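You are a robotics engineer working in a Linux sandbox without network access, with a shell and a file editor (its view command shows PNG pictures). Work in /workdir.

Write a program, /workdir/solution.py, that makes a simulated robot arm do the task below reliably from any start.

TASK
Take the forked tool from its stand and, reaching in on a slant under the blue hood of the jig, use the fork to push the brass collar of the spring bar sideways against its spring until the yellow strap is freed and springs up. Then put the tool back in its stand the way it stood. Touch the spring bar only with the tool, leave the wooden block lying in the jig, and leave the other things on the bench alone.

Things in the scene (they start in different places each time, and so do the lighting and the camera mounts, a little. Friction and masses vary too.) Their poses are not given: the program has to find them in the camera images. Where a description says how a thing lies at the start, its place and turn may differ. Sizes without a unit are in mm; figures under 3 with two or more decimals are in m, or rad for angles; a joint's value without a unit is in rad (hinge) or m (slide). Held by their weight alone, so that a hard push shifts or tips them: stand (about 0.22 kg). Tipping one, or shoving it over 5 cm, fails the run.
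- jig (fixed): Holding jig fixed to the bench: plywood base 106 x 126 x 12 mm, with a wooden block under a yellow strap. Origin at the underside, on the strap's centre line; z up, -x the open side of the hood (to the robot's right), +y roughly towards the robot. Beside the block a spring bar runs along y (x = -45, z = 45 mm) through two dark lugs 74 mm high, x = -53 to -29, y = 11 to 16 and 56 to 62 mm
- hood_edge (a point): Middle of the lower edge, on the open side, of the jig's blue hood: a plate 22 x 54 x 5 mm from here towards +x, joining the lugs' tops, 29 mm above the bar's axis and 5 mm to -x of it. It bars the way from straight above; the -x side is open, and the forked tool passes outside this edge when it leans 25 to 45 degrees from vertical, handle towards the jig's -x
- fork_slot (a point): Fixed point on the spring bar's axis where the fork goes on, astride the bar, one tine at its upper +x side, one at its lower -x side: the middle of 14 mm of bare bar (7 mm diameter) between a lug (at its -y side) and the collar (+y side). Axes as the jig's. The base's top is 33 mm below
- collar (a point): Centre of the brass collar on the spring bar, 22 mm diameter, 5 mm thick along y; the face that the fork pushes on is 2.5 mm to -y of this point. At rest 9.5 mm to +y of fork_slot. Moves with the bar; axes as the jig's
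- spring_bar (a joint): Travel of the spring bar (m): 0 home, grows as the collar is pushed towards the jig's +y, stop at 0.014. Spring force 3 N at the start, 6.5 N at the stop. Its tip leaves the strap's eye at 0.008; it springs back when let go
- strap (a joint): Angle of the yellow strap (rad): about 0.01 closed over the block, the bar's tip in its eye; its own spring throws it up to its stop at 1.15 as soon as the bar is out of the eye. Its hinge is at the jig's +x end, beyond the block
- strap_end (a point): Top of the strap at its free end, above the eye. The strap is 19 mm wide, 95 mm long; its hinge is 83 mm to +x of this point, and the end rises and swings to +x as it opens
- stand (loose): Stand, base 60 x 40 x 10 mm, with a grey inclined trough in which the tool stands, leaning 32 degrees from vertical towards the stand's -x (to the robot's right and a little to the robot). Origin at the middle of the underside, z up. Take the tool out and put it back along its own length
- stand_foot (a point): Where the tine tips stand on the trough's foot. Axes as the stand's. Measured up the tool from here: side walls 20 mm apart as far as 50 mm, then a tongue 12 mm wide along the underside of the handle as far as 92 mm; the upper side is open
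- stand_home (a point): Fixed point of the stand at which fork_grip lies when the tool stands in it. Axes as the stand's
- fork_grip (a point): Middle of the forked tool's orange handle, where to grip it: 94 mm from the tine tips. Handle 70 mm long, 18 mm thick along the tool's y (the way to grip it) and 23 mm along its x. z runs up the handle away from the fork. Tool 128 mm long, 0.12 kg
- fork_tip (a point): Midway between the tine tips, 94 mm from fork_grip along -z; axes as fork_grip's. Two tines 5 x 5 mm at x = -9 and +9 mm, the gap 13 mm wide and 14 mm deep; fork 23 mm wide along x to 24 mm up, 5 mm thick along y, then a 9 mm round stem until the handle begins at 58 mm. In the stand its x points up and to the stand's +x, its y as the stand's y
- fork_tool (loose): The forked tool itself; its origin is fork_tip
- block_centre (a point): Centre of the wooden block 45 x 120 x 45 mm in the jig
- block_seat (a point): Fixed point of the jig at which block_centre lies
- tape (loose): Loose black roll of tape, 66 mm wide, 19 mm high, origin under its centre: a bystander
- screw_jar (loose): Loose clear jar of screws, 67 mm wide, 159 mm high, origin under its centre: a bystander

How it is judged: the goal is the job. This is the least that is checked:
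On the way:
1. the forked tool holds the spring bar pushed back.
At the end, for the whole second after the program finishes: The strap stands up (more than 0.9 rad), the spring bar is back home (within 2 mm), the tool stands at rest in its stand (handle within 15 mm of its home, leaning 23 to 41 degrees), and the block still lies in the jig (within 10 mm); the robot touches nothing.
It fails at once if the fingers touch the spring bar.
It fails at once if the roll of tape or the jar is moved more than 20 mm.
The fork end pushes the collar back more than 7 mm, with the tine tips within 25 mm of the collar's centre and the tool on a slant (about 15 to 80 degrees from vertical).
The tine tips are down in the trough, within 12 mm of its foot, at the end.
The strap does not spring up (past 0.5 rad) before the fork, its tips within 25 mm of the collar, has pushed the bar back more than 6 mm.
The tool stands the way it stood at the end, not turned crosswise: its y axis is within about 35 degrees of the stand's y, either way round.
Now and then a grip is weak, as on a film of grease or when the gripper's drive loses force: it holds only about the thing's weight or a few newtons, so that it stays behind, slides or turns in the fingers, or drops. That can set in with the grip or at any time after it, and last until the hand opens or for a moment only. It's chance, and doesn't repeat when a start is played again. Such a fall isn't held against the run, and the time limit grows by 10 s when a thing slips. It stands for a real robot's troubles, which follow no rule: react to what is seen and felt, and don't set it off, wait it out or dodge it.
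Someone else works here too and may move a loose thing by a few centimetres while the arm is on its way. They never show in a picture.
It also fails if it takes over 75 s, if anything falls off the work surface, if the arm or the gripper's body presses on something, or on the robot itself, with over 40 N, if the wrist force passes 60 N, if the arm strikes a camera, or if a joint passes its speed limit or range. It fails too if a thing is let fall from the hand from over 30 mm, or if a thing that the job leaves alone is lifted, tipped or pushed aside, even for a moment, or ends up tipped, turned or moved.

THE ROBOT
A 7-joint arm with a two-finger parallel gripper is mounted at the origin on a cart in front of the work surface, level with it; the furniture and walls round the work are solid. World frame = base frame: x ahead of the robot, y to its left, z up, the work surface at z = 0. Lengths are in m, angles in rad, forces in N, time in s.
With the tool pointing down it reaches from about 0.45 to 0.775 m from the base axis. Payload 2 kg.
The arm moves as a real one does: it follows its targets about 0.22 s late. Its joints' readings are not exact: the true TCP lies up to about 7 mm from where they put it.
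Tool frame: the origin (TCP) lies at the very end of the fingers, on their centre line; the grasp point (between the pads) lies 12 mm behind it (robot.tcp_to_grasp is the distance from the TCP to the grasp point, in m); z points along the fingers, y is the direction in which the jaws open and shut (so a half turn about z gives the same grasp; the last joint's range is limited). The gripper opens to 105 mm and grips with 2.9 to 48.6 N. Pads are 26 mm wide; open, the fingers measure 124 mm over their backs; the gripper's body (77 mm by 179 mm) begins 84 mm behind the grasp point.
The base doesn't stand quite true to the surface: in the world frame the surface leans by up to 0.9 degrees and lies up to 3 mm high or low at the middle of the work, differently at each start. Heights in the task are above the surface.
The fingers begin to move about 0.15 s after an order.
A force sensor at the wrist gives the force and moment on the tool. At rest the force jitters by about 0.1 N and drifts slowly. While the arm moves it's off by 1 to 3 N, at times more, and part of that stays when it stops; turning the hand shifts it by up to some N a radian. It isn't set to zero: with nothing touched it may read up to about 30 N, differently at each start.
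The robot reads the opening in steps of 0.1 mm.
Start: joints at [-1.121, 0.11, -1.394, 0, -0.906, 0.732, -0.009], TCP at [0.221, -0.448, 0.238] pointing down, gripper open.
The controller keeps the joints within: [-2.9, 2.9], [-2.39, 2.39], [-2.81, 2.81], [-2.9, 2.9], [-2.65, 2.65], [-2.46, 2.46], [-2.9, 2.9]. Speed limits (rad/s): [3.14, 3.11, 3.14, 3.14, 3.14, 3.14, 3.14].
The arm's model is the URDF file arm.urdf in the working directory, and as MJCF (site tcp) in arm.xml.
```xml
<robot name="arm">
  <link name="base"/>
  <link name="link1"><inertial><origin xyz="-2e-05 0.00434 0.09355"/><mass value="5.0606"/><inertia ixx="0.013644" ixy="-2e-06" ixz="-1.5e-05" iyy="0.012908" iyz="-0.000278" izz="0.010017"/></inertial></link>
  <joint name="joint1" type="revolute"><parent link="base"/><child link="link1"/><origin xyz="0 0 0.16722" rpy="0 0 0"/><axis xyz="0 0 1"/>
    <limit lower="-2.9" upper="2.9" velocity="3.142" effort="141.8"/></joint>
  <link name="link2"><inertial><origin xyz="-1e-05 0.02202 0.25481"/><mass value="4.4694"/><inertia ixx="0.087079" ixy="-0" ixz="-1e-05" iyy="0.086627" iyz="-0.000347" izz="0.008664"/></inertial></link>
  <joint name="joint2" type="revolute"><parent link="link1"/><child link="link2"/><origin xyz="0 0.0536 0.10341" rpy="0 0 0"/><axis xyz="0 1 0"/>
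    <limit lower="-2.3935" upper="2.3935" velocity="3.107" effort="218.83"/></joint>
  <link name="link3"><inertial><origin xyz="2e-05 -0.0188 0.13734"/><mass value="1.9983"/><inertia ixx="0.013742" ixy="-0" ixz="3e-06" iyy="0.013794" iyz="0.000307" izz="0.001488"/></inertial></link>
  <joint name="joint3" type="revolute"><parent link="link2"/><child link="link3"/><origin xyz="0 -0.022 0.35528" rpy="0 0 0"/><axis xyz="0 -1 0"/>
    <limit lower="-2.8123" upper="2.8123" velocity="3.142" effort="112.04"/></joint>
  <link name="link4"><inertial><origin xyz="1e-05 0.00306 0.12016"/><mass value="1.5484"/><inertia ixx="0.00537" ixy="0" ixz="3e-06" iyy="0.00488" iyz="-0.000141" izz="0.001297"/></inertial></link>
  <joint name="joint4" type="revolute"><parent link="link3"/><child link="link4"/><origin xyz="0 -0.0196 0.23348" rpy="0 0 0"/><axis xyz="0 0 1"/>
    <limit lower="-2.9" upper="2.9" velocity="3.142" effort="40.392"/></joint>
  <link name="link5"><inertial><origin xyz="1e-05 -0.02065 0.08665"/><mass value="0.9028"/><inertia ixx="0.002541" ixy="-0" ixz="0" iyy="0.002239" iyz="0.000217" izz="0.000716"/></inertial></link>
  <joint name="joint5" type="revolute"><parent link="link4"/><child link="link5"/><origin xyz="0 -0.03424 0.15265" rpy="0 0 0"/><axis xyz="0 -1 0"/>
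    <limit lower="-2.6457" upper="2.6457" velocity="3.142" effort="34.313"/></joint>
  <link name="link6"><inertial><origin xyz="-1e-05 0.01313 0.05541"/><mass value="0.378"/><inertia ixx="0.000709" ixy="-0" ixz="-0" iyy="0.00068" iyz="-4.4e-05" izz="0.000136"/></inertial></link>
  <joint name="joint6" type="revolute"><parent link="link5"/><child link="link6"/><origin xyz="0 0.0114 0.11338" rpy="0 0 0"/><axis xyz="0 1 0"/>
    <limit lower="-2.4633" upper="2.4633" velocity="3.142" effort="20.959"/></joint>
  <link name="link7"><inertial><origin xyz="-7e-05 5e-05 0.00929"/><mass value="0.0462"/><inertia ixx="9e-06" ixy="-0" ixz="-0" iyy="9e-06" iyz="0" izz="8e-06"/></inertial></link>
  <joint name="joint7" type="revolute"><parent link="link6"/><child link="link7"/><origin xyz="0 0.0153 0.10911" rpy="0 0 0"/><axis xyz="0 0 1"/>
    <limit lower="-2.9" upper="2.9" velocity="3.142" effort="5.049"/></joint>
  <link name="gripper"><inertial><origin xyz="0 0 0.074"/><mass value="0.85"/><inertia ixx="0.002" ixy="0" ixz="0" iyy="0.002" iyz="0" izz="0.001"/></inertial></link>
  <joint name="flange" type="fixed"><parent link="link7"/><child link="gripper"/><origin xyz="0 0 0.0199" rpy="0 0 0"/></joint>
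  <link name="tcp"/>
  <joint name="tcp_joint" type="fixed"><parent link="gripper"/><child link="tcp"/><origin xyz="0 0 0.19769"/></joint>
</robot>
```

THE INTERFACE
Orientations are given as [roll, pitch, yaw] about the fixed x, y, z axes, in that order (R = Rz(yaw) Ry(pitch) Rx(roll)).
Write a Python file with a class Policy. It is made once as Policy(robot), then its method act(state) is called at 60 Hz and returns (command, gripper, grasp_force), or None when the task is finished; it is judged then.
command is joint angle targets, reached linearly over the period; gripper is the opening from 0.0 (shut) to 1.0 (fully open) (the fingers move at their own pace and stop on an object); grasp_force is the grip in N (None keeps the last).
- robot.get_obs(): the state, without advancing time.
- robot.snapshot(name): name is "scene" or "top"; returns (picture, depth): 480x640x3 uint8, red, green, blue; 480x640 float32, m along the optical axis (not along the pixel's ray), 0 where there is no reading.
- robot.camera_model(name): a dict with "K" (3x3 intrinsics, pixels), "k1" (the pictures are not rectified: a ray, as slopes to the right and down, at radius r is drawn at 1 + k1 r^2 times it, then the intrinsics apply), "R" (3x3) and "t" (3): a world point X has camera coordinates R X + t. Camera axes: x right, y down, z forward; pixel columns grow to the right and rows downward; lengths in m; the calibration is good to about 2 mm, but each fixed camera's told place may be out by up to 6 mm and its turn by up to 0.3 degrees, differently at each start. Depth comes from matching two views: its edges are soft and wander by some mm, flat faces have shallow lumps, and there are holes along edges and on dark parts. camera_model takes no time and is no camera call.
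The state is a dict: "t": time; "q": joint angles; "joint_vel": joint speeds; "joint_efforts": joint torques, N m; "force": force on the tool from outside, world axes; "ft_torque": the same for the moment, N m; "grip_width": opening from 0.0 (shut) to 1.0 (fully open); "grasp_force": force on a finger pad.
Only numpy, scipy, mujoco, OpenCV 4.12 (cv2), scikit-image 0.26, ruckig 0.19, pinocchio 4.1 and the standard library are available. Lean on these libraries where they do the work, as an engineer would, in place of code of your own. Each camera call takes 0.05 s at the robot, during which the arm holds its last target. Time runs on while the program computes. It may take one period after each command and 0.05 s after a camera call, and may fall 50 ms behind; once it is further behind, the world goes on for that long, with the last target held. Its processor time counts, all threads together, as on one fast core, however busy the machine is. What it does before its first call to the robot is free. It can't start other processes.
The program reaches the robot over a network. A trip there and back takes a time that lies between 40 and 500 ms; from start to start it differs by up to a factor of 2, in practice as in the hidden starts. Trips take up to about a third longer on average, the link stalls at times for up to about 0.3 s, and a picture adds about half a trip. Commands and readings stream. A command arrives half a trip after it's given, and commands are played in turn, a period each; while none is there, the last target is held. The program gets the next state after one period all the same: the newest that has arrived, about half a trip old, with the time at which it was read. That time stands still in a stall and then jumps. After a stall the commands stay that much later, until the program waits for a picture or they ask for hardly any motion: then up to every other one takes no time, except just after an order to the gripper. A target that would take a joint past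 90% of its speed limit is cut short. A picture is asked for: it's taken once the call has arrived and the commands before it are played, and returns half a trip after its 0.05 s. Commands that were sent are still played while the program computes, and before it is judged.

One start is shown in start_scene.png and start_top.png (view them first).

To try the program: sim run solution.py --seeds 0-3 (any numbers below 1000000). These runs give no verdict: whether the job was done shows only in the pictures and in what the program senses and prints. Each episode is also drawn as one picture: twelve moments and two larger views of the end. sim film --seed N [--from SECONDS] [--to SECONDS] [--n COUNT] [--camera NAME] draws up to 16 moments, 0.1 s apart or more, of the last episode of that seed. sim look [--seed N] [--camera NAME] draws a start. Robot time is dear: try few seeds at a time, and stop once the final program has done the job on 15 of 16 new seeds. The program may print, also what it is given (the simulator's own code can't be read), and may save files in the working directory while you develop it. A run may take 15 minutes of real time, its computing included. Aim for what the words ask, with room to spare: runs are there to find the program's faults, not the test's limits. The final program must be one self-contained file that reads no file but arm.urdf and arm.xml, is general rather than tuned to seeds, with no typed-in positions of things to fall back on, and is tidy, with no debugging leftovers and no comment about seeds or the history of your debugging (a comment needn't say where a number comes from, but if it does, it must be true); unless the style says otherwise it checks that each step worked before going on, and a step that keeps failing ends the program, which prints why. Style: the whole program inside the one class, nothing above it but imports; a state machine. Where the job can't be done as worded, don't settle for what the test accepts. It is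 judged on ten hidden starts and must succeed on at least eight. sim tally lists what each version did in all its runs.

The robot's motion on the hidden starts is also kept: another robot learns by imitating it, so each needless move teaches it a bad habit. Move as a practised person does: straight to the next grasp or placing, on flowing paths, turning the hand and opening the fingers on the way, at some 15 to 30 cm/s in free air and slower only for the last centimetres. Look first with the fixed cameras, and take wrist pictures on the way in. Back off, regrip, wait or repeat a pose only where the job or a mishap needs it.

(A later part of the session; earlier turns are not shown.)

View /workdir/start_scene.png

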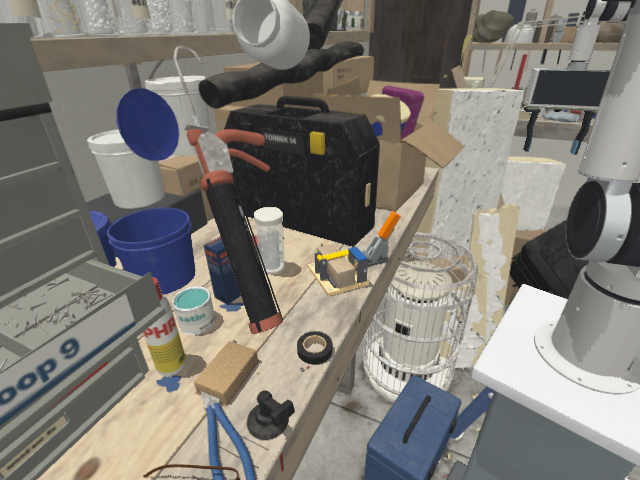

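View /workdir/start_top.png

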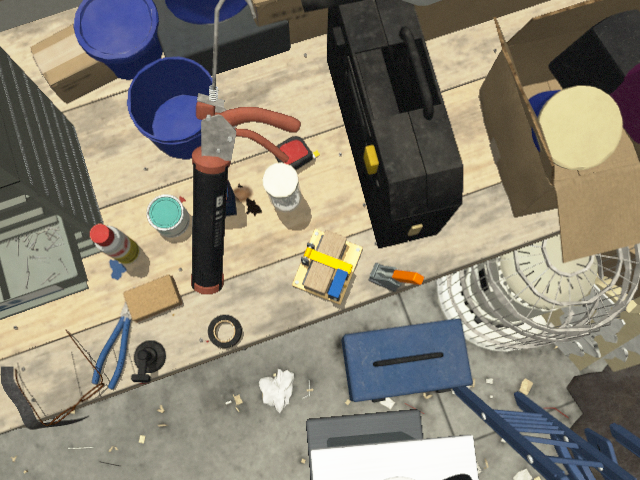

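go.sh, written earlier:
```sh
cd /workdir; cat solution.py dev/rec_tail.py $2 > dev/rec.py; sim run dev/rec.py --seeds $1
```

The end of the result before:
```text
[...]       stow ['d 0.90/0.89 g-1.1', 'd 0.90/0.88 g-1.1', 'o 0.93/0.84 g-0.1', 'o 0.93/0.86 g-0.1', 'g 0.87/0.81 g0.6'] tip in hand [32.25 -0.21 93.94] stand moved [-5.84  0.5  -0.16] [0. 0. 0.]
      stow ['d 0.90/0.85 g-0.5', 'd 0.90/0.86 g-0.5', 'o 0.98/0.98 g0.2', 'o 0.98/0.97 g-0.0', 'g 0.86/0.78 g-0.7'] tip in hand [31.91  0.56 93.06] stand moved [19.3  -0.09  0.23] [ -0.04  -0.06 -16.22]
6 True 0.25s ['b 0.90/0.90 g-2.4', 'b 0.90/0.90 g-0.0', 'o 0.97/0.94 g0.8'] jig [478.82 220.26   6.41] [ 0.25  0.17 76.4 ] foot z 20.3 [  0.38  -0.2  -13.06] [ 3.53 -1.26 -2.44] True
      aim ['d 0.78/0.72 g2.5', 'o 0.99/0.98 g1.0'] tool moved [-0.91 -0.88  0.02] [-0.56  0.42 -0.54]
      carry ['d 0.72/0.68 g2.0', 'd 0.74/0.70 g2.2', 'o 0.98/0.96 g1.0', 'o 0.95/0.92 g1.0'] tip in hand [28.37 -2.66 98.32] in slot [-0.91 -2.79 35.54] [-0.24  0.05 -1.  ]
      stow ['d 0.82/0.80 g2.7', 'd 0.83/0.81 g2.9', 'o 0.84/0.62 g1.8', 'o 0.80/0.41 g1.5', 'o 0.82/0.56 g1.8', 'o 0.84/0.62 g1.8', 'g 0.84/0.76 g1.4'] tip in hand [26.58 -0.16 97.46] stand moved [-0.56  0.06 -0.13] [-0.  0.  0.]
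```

```bash
cd /workdir && wc -l solution.py && sed -n 1,470p solution.py
```

```bash
cd /workdir && sed -n 470,1000p solution.py
```

```bash
cd /workdir && cat dev/go.sh dev/rec_tail.py dev/ed.py dev/plan.py; ls dev pics data; sim tally
```

```text
1038 solution.py
import itertools
from types import SimpleNamespace

import cv2
import mujoco
import numpy as np
from scipy.spatial.transform import Rotation


class Policy:
    """Frees the jig's strap with the forked tool and puts the tool back in its stand.

    A state machine: each state is a generator that yields once per control period and returns
    the name of the next state.

        survey -> reach -> aim -> grasp -> carry -> insert -> push -> stow -> seat -> check -> done

    A tool that has slipped in the fingers is stowed and gripped afresh; one that has left them is
    looked for (recover) and picked up again.

    Poses are 4 x 4 matrices in the frame that the two cameras agree on. The hand is located in
    that frame too, so camera and joint errors cancel. The tool's origin is its fork tip; the
    stand's is the trough's foot, z up. Box models are written in mm.
    """

    RATE = 60
    LEAD = 0.11                      # s of velocity feed-forward against the arm's lag
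    FAST, NEAR, SLOW = 0.27, 0.13, 0.035     # m/s: free air, close to things, last centimetres
    TURN_RATE, JOINT_RATE = 1.1, 1.2         # rad/s
    FULL_OPENING, OPENING = 0.105, 0.056
    CARRY_FORCE, PUSH_FORCE = 25.0, 48.0
    BUMP_FORCE = 9.0                 # N at the wrist that count as an unplanned contact
    WANTED_ROOM, LEAST_ROOM = 0.016, 0.003
    STAND_LEAN, JIG_LEAN = np.radians(32), np.radians(42)
    SLOT = (-0.045, 0.023, 0.045)    # fork_slot in the jig
    HANDLE_CENTRE = np.array([0, 0, 0.093])
    FOOT_HEIGHT = 0.019              # of the trough's foot above the bench
    STANDING_SPREAD = (0.01, 0.01, 0.01, 0.012, 0.012, 0.2)    # prior for the tool in its stand
    STAND_OFF = 0.065                # hand back from its grip, for the look before gripping
    JIG_OFF, FORK_DEPTH = 0.036, 0.007       # tine tips short of the bar and past it
    STROKE = 0.018                   # 4.5 mm of play, 11 mm of travel, 2.5 mm that arm and grip give
    # Ways out of the trough, as the tips' places from home: drawn along it, then clear of the stand.
    STAND_EXITS = (((0.005, 0, 0.065), (0.008, 0, 0.098)), ((0.005, 0, 0.045), (0.036, 0, 0.062)),
                   ((0.005, 0, 0.02), (0.04, 0, 0.038)))
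    MAX_VISITS = 5
    HSV = {"orange": ((7, 140, 55), (18, 255, 255)), "yellow": ((20, 160, 80), (33, 255, 255)),
           "blue": ((101, 105, 50), (116, 255, 255)), "pad": ((88, 45, 65), (104, 170, 255)),
           "white": ((0, 0, 110), (180, 75, 255))}

    class Failure(Exception):
        """Ends the program; the message says why."""

    def __init__(self, robot):
        cv2.setNumThreads(1)
        self.robot = robot
        self.model = mujoco.MjModel.from_xml_path("arm.xml")
        self.data = mujoco.MjData(self.model)
        self._build_shapes()
        self.obs = robot.get_obs()
        self.q = np.array(self.obs["q"])
        self.last_q, self.rest_q = self.q.copy(), self.q.copy()
        self.opening, self.grip_force = self.FULL_OPENING, self.CARRY_FORCE
        self.hand_shift, self.hand_twist = np.eye(4), np.eye(4)    # seen hand = shift @ fk @ twist
        self.camera_shifts = {"top": np.zeros(3), "scene": np.zeros(3)}    # make their rays meet
        self.views = self.jig = self.stand = self.tool = self.jar = self.scenery = None
        self.grip = None             # the chosen grip; grip.hand is the hand's pose in the tool
        self.force_zero = np.zeros(3)
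        self.exit = []               # waypoints that lead the tool out of where it is
        self.strap_up = self.in_stand = self.disturbed = False
        self.visits = {}
        self.state, self.steps = "survey", self._survey()

    def act(self, state):
        self.obs = state
        while self.state not in ("done", "failed"):
            try:
                next(self.steps)
            except StopIteration as end:
                self._enter(end.value)
            except self.Failure as why:
                self._give_up(why)
            else:
                command = self.q + self.LEAD * self.RATE * (self.q - self.last_q)
                self.last_q = self.q
                return command, self.opening / self.FULL_OPENING, self.grip_force
        return None

    def _enter(self, name):
        self.visits[name] = self.visits.get(name, 0) + 1
        if self.visits[name] > self.MAX_VISITS:
            self._give_up(f"'{name}' has been tried {self.MAX_VISITS} times without success")
        elif name == "done":
            self.state = name
            self._say("the strap is up and the tool is back in its stand")
        else:
            self.state, self.steps = name, getattr(self, "_" + name)()

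    def _give_up(self, why):
        self._say(f"giving up: {why}")
        self.state = "failed"

    def _say(self, text):
        print(f"{self.obs['t']:5.1f} s {self.state}: {text}")

    # ---------------------------------------------------------------- states

    def _survey(self):
        """Find the jig, the tool and whatever stands in the way."""
        yield from self._look(settle=0)
        if not self._find_jig_and_tool():
            self._say("the jig or the tool is not to be seen")
            return "survey"
        self.scenery = self._map_scenery()
        self._follow_jar()
        return "reach"

    def _reach(self):
        """Choose a grip that has room all through the job, and go to just short of it."""
        self.grip = self._choose_grip()
        self.opening = self.OPENING
        yield from self._move(self._route(self._hand(), self._short_of_grip(), holding=False))
        return "aim"

    def _aim(self):
        """Look at hand and tool together: the tool may have been moved meanwhile."""
        yield from self._look()
        if not self._find_hand(reach=0.018):
            self._say("the hand is not to be seen")
            return "aim"
        expected = self._short_of_grip()
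        if not (self._find_loose_tool() if self.disturbed else self._find_standing_tool()):
            self._say("the tool is not to be seen")
            return "aim"
        if self._follow_jar() or self._apart(expected, self._short_of_grip())[0] > 0.012:
            self._say("things have been moved")
            self.grip = self._choose_grip()
            if self._apart(self._hand(), self._short_of_grip())[1] > 0.5:
                return "reach"
        return "grasp"

    def _grasp(self):
        goal = self.tool @ self.grip.hand
        start = self._short_of_grip()
        path = [(goal @ self._pose((0, 0, -0.05)), self.NEAR),
                (goal @ self._pose((0, 0, -0.012)), self.NEAR), (goal, 2 * self.SLOW)]
        if self._apart(self._hand(), start)[0] > 0.02:
            path = self._route(self._hand(), start, holding=False) + path
        if not (yield from self._move(path, self._bumped)):
            self.opening, self.grip_force = 0.0, self.CARRY_FORCE
            yield from self._wait_for_fingers()
            if abs(self._width() - self.grip.width) < 0.003:
                self.disturbed = True
                if not self.in_stand:
                    self.exit = [(self._pose((0, 0, 0.06)) @ goal, self.NEAR)]
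                    return "stow"
                self.exit = [(self._holding(self.tool, (0.003, 0, 0.01)), 2 * self.SLOW),
                             (self._holding(self.tool, self.grip.drawn), self.NEAR), (self._above_stand(), self.FAST)]
                return "carry"
        self._say("the fingers did not close on the handle")
        self.opening = self.OPENING
        yield from self._wait(0.3)
        yield from self._move([(start, self.NEAR)])
        return "aim"

    def _carry(self):
        """Draw the tool, bring its tips to just short of the bar, and see how it lies in the hand."""
        goal = self._holding(self._at_slot(), (0, 0, self.JIG_OFF))
        lead_in = self._holding(self._at_slot(), (-0.004, 0, self.JIG_OFF + 0.018))
        path = self.exit + self._route(self.exit[-1][0], lead_in) + [(goal, self.NEAR)]
        mishap = yield from self._move(path, self._dropped)
        return "recover" if mishap else (yield from self._inspect_at_jig())

    def _insert(self):
        """Slide the fork astride the bar."""
        slot = self._at_slot()
        path = [(self._holding(slot, (0, 0, self.JIG_OFF - 0.008)), 2 * self.SLOW),
                (self._holding(slot, (0, 0, 0.012)), 2 * self.SLOW),
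                (self._holding(slot, (0, 0, -self.FORK_DEPTH)), self.SLOW)]
        mishap = yield from self._move(path, self._bumped_or_dropped, confirm=True)
        if not mishap:
            return "push"
        self._say(mishap)
        yield from self._move([(self._holding(slot, (0, 0, self.JIG_OFF)), self.NEAR)], smooth=0.15)
        return (yield from self._inspect_at_jig())

    def _push(self):
        """Push the collar back until the strap is seen standing up."""
        slot = self._at_slot()
        self.grip_force = self.PUSH_FORCE
        for stroke in (self.STROKE, self.STROKE + 0.003):
            yield from self._move([(self._holding(slot, (0, stroke, -self.FORK_DEPTH)), self.SLOW)])
            yield from self._wait(0.25)
            self.strap_up = self._sees_strap_up(self._snap("top"))
            self.obs = self.robot.get_obs()
            if self.strap_up or not 2.5 < self._wrist_force() < 14:    # else held, but not far enough
                break
        self.exit = [(self._holding(slot, (0, 0.002, -self.FORK_DEPTH)), 1.5 * self.SLOW),
                     (self._holding(slot, (0, 0, 0.012)), 2 * self.SLOW),
                     (self._holding(slot, (0, 0, self.JIG_OFF)), self.NEAR)]
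        if self.strap_up:
            self.exit.append((self._holding(slot, (-0.004, 0, self.JIG_OFF + 0.018)), self.NEAR))
            return "stow"
        self._say(f"the strap has not sprung up at {self._wrist_force():.1f} N")
        yield from self._move(self.exit)
        return (yield from self._inspect_at_jig(regrip=True))

    def _stow(self):
        """Bring the tool in line above the trough, and look at both."""
        start = self.exit[-1][0] if self.exit else self._hand()
        mishap = yield from self._move(self.exit + self._route(start, self._above_stand()), self._dropped)
        self.exit = []
        self.grip_force = self.CARRY_FORCE
        if mishap:
            return "recover"
        yield from self._look()
        if self._find_held_tool() is None:
            return "recover"
        self._follow_jar()
        if not self._find_stand():
            self._say("the stand is not to be seen")
            return "stow"
        distance, angle = self._apart(self._hand(), self._above_stand())
        return "stow" if distance > 0.06 or angle > 0.35 else "seat"

    def _seat(self):
        """Lower the tool along the trough, let go and draw the hand back."""
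        home, above = self._home(), self._above_stand()
        path = [(self._holding(home, self.grip.drawn), self.NEAR),
                (self._holding(home, (0.003, 0, 0.016)), self.NEAR),
                (self._holding(home, (0.0012, 0, 0.002)), self.SLOW)]
        if self._apart(self._hand(), above)[0] > 0.015:
            path.insert(0, (above, self.NEAR))
        if self._room(path[-1][0], self.bulk, self.scenery) < 0 or not self._can_reach([path[-1][0]]):
            raise self.Failure("there is no room to put the tool back as it is held")
        mishap = yield from self._move(path, self._bumped_or_dropped, confirm=True)
        if mishap:
            self._say(mishap)
            if self._dropped():
                return "recover"
            self.exit = [(above, self.NEAR)]
            return "stow"
        self.opening = self.OPENING
        yield from self._wait(0.3)
        self.tool = home
        yield from self._move([(self._hand() @ self._pose((0, 0, -self.STAND_OFF)), self.NEAR)])
        return "check"

    def _check(self):
        """Finish if all is as it should be; otherwise take the tool again."""
        yield from self._look()
        if not self._find_loose_tool():
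            raise self.Failure("the tool is nowhere on the bench")
        self.strap_up = self._sees_strap_up(self.views[0])
        if not self.in_stand:
            self._say("the tool is not in its stand")
            return "reach"
        if self.strap_up:
            return "done"
        self.grip = self._choose_grip()
        return "grasp" if self._apart(self._hand(), self._short_of_grip())[1] < 0.5 else "reach"

    def _recover(self):
        """The tool has left the fingers: open them clear of it and look for it."""
        self._say("the tool has left the hand")
        self.opening, self.grip_force = self.OPENING, self.CARRY_FORCE
        yield from self._move([(self._hand() @ self._pose((0, 0, -0.03)), self.NEAR)])
        return "check"

    def _inspect_at_jig(self, regrip=False):
        """Shared ending of the states that leave the fork before the slot: which state is next?"""
        yield from self._look()
        slip = self._find_held_tool()
        if slip is None:
            return "recover"
        self.strap_up = self._sees_strap_up(self.views[0])
        if slip[0] > 0.008 or slip[1] > 0.12 or self.obs["grasp_force"] < 0.4 * self.CARRY_FORCE:
            self._say(f"weak grip: {self.obs['grasp_force']:.0f} N, slid {1e3 * slip[0]:.0f} mm, "
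                      f"turned {np.degrees(slip[1]):.0f} degrees")
        elif not (regrip or self.strap_up):
            return "insert"
        self.exit = [(self._pose(0.02 * self._at_slot()[:3, 2]) @ self._hand(), self.NEAR)]
        return "stow"

    # ---------------------------------------------------------------- places and shapes

    @staticmethod
    def _pose(position=(0, 0, 0), turn=(0, 0, 0)):
        pose = np.eye(4)
        pose[:3, :3] = cv2.Rodrigues(np.array(turn, float))[0]
        pose[:3, 3] = position
        return pose

    @staticmethod
    def _apply(pose, points):
        return points @ pose[:3, :3].T + pose[:3, 3]

    @staticmethod
    def _turn_between(a, b):
        return Rotation.from_matrix(b[:3, :3] @ a[:3, :3].T).as_rotvec()

    def _apart(self, a, b):
        return np.linalg.norm(a[:3, 3] - b[:3, 3]), np.linalg.norm(self._turn_between(a, b))

    def _at_slot(self, tilt=None):
        """The tool with its tips on the bar's axis; `tilt` leans it away from the robot about the bar."""
        tilt = self.grip.tilt if tilt is None else tilt
        return self.jig @ self._pose(self.SLOT, (0, -self.JIG_LEAN, 0)) @ self._pose((0, 0.008 * tilt, 0), (tilt, 0, 0))

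    def _home(self):
        return self.stand @ self._pose(turn=(0, -self.STAND_LEAN, 0))

    def _holding(self, tool, offset):
        """Hand pose that puts the tool at an offset, in its own axes, from the given pose."""
        return tool @ self._pose(offset) @ self.grip.hand

    def _above_stand(self):
        return self._holding(self._home(), self.grip.clear)

    def _short_of_grip(self):
        return self.tool @ self.grip.hand @ self._pose((0, 0, -self.STAND_OFF))

    def _box(self, low, high, colour=None, lean=0.0, front=None, step=0.0015):
        """A box; one with a `front` direction shows its colour only to a camera on that side.
        Its outline is sampled every `step`, which sets its weight in a fit."""
        low, high = np.array(low) / 1e3, np.array(high) / 1e3
        frame = self._pose(turn=(0, -lean, 0)) @ self._pose((low + high) / 2)
        return SimpleNamespace(frame=frame, half=np.abs(high - low) / 2, colour=colour, front=front, step=step)

    @staticmethod
    def _placed(pose, boxes):
        return [SimpleNamespace(**{**vars(box), "frame": pose @ box.frame}) for box in boxes]

    def _fill(self, boxes, step=0.007):
        """Points on the faces of boxes."""
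        points = []
        for box in boxes:
            axes = [np.linspace(-h, h, int(2 * h / step) + 2) for h in box.half]
            grid = np.array(list(itertools.product(*axes)))
            points.append(self._apply(box.frame, grid[np.isclose(np.abs(grid), box.half).any(1)]))
        return np.vstack(points)

    def _build_shapes(self):
        """Sizes come from the task's description, completed by measurements in camera pictures."""
        box, lean = self._box, self.STAND_LEAN
        self.jig_marks = [box((-50, 9.5, 79), (-28, 63.5, 79), "blue"),
                          box((-46, -9.5, 63), (28, 9.3, 64.4), "yellow"), box((-52, 11, 12), (-29, 62, 77))]
        self.jig_body = [box((-53, 10, 12), (-28, 63, 78)), box((-22, -60, 12), (24, 65, 57)),
                         box((-55, -10, 12), (-46, 10, 66)), box((28, -18, 12), (46, 18, 72)),
                         box((-58, -60, 0), (50, 68, 12))]
        self.raised_strap = self._placed(self._pose((0.035, 0, 0.063), (0, 1.15, 0)),
                                         [box((-88, -9.5, -1), (-15, 9.5, 1))])
        self.handle = [box((-10.9, -8.3, 58.6), (10.9, 8.3, 127.4), "orange")]
        self.fork = [box((-11.5, -2.5, 0), (11.5, 2.5, 24)), box((-4.5, -4.5, 24), (4.5, 4.5, 58))]
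        self.stand_body = [box((-43.5, -20, -17), (16.5, 20, -7), "grey"),
                           box((-13.5, -11.5, -4), (11, 11.5, 50), "grey", lean),
                           box((-14, -6, 50), (-12, 6, 92), "grey", lean),
                           box((-13, -13, -5), (18.5, 13, 0), "grey", lean),
                           box((-44.5, -11, -9), (-25, 11, 40), "grey")]
        self.hand_marks = [box((22.6, -83.7, -196), (22.6, 83.7, -119.4), "dark", front=(1, 0, 0)),
                           box((-22.6, -83.7, -196), (-22.6, 83.7, -119.4), "dark", front=(-1, 0, 0)),
                           box((-19.8, -83.7, -196), (19.8, 83.7, -196), "light", front=(0, 0, -1))]
        self.housing = [box((-20, -89.5, -194), (20, 89.5, -113)), box((-14, -65, -113), (14, 65, -96)),
                        box((-24, -24, -330), (24, 24, -198)), box((-52, -22, -160), (-20, 22, -100))]
        self.housing += [box((-19, side * 83, -197), (19, side * 89.5, -190)) for side in (1, -1)]
        self.hand_marks += self.housing + [box((side * 22, -84, -199), (side * 30, 84, -197.5)) for side in (1, -1)]
        self.bulk = [box((-24, -89.5, -198), (24, 89.5, -96)), box((-55, -18, -150), (0, 18, -100)),
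                     box((-45, -45, -380), (45, 45, -198))]
        self.jig_points = self._fill(self.jig_body)
        self.stand_points = self._fill(self.stand_body, 0.005)
        self.strap_points = self._fill(self.raised_strap)

    def _fingers(self, width):
        half = 500 * width
        return [self._box((-12.5, side * (half + inner), far), (12.5, side * (half + outer), near))
                for side in (1, -1) for inner, outer, far, near in ((0, 9.5, -33, 0), (5, 18, -98, -33))]

    def _finger_marks(self, width):
        """The backs of the finger tips and, while nothing is between them, the pads."""
        half = 500 * width
        layers = [(12.9, 3.4, 9.3, "dark", 1)] + [(12.4, 0, 3.4, "pad", -1)] * int(width > 0.04)
        return [self._box((-x, side * (half + inner), -32.4), (x, side * (half + outer), 0.2), colour,
                          front=(0, facing * side, 0), step=0.0006)
                for side in (1, -1) for x, inner, outer, colour, facing in layers]

    # ---------------------------------------------------------------- planning

    def _grips(self):
        """Possible grips, best first. Across the handle's y is the firm one. Across its x, above
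        the stand's tongue, lays the wide housing along the tool's plane when room is short."""
        down = self._pose(turn=(np.pi, 0, 0))
        tips = self._pose((0, 0, self.robot.tcp_to_grasp))
        for degrees in (0, 15, -15, 30):
            hand = self._pose((0, 0, 0.094), (0, -np.radians(degrees), 0)) @ down @ tips
            yield hand, 0.018
        for angle in np.radians((15, 23, 0, 30, 37, 45, 55)):
            height = 0.097 + 0.012 * (np.cos(angle) + np.sin(angle))
            hand = self._pose((0, 0, height), (-angle, 0, 0)) @ self._pose(turn=(0, 0, np.pi / 2)) @ down @ tips
            yield hand, 0.023
        for degrees in (45, -45):
            hand = self._pose((0, 0, 0.098), (0, -np.radians(degrees), 0)) @ down @ tips
            yield hand, 0.018

    def _choose_grip(self):
        """The first grip with the wanted room everywhere it has to go, or else the roomiest."""
        obstacles, others = self._obstacles(), self._obstacles(with_stand=False)
        half_turn = self._pose(turn=(0, 0, np.pi))
        tools = [self.tool] if self.in_stand else [self.tool, self.tool @ half_turn]
        best = None
        now = self._hand()
        for tilt, far_way, (hand, width), tool in itertools.product((0, 0.11), (False, True), self._grips(), tools):
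            if (self._apart(now, tool @ hand)[1] > self._apart(now, tool @ hand @ half_turn)[1]) != far_way:
                hand = hand @ half_turn
            if not self.in_stand:
                hand = self._fit_to_bench(hand, tool)
            if hand is None:
                continue
            taking = tool @ hand
            at_jig = [self._at_slot(tilt) @ self._pose((0, 0, up)) for up in (-self.FORK_DEPTH, 0.02, 0.054) if self.in_stand]
            hands = [taking @ self._pose((0, 0, -self.STAND_OFF)), taking] + [t @ hand for t in [self._home()] + at_jig]
            room = 0.002 + 2 * self._room(taking, self._fingers(self.OPENING), others if self.in_stand else obstacles)
            for pose in hands:
                if best is None or room > best[0]:
                    room = min(room, self._room(pose, self.bulk, obstacles))
            for drawn, clear in self.STAND_EXITS:
                if best is not None and (room < best[0] + 0.002 or best[0] >= self.WANTED_ROOM):
                    break
                out = [self._home() @ self._pose(place) @ hand for place in (drawn, clear)]
                least = min([room] + [self._room(pose, self.bulk + self._fingers(width), others) for pose in out])
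                if (best is None or least > best[0] + 0.002) and self._can_reach(hands + out):
                    best = least, SimpleNamespace(hand=hand, width=width, tilt=tilt, drawn=drawn, clear=clear), tool
            if best is not None and best[0] >= self.WANTED_ROOM:
                break
        if best is None or best[0] < self.LEAST_ROOM:
            raise self.Failure("no grip on the tool keeps the hand clear of the things around")
        self.tool = best[2]
        self._say(f"grip across {1e3 * best[1].width:.0f} mm, with {1e3 * best[0]:.0f} mm of room")
        return best[1]

    def _fit_to_bench(self, grip, tool):
        """A grip on a fallen tool, raised until the finger tips clear the bench; None if it won't do."""
        hand = tool @ grip
        if abs(hand[2, 1]) > 0.7 or hand[2, 2] > -0.45:
            return None
        bench = max(self.jig[2, 3], self.stand[2, 3] - self.FOOT_HEIGHT)
        lowest = hand[2, 3] - 0.0125 * abs(hand[2, 0]) - (self.OPENING / 2 + 0.01) * abs(hand[2, 1])
        up = np.array([hand[2, 0], 0, hand[2, 2]])
        rise = max(0.0, bench + 0.003 - lowest) / (up @ up)
        return grip @ self._pose(rise * up) if rise < 0.016 else None

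    def _can_reach(self, hands):
        """Whether the arm can take the hand poses in turn, within its joints' ranges and clear of itself."""
        q = self.q
        for hand in hands:
            q = self._ik(hand, self._ik(hand, q, rounds=10, ease=0.1), rounds=3)
            if self._apart(self._fk(q), hand)[0] > 0.001 or np.any(np.abs(q) > self.model.jnt_range[:, 1] - 0.12):
                return False
            shoulder, elbow, wrist = self.data.xpos[2], self.data.xpos[3], self.data.xpos[5:8]
            column = np.vstack([np.linspace((0, 0, 0), shoulder, 8), np.linspace(shoulder, elbow, 10)])
            if np.linalg.norm(wrist[:, None] - column, axis=2).min() < 0.155:
                return False
        return True

    def _obstacles(self, with_stand=True):
        points = [self.scenery, self._apply(self.jig, self.jig_points)]
        if with_stand:
            points.append(self._apply(self.stand, self.stand_points))
        if self.strap_up:
            points.append(self._apply(self.jig, self.strap_points))
        return np.vstack(points)
```

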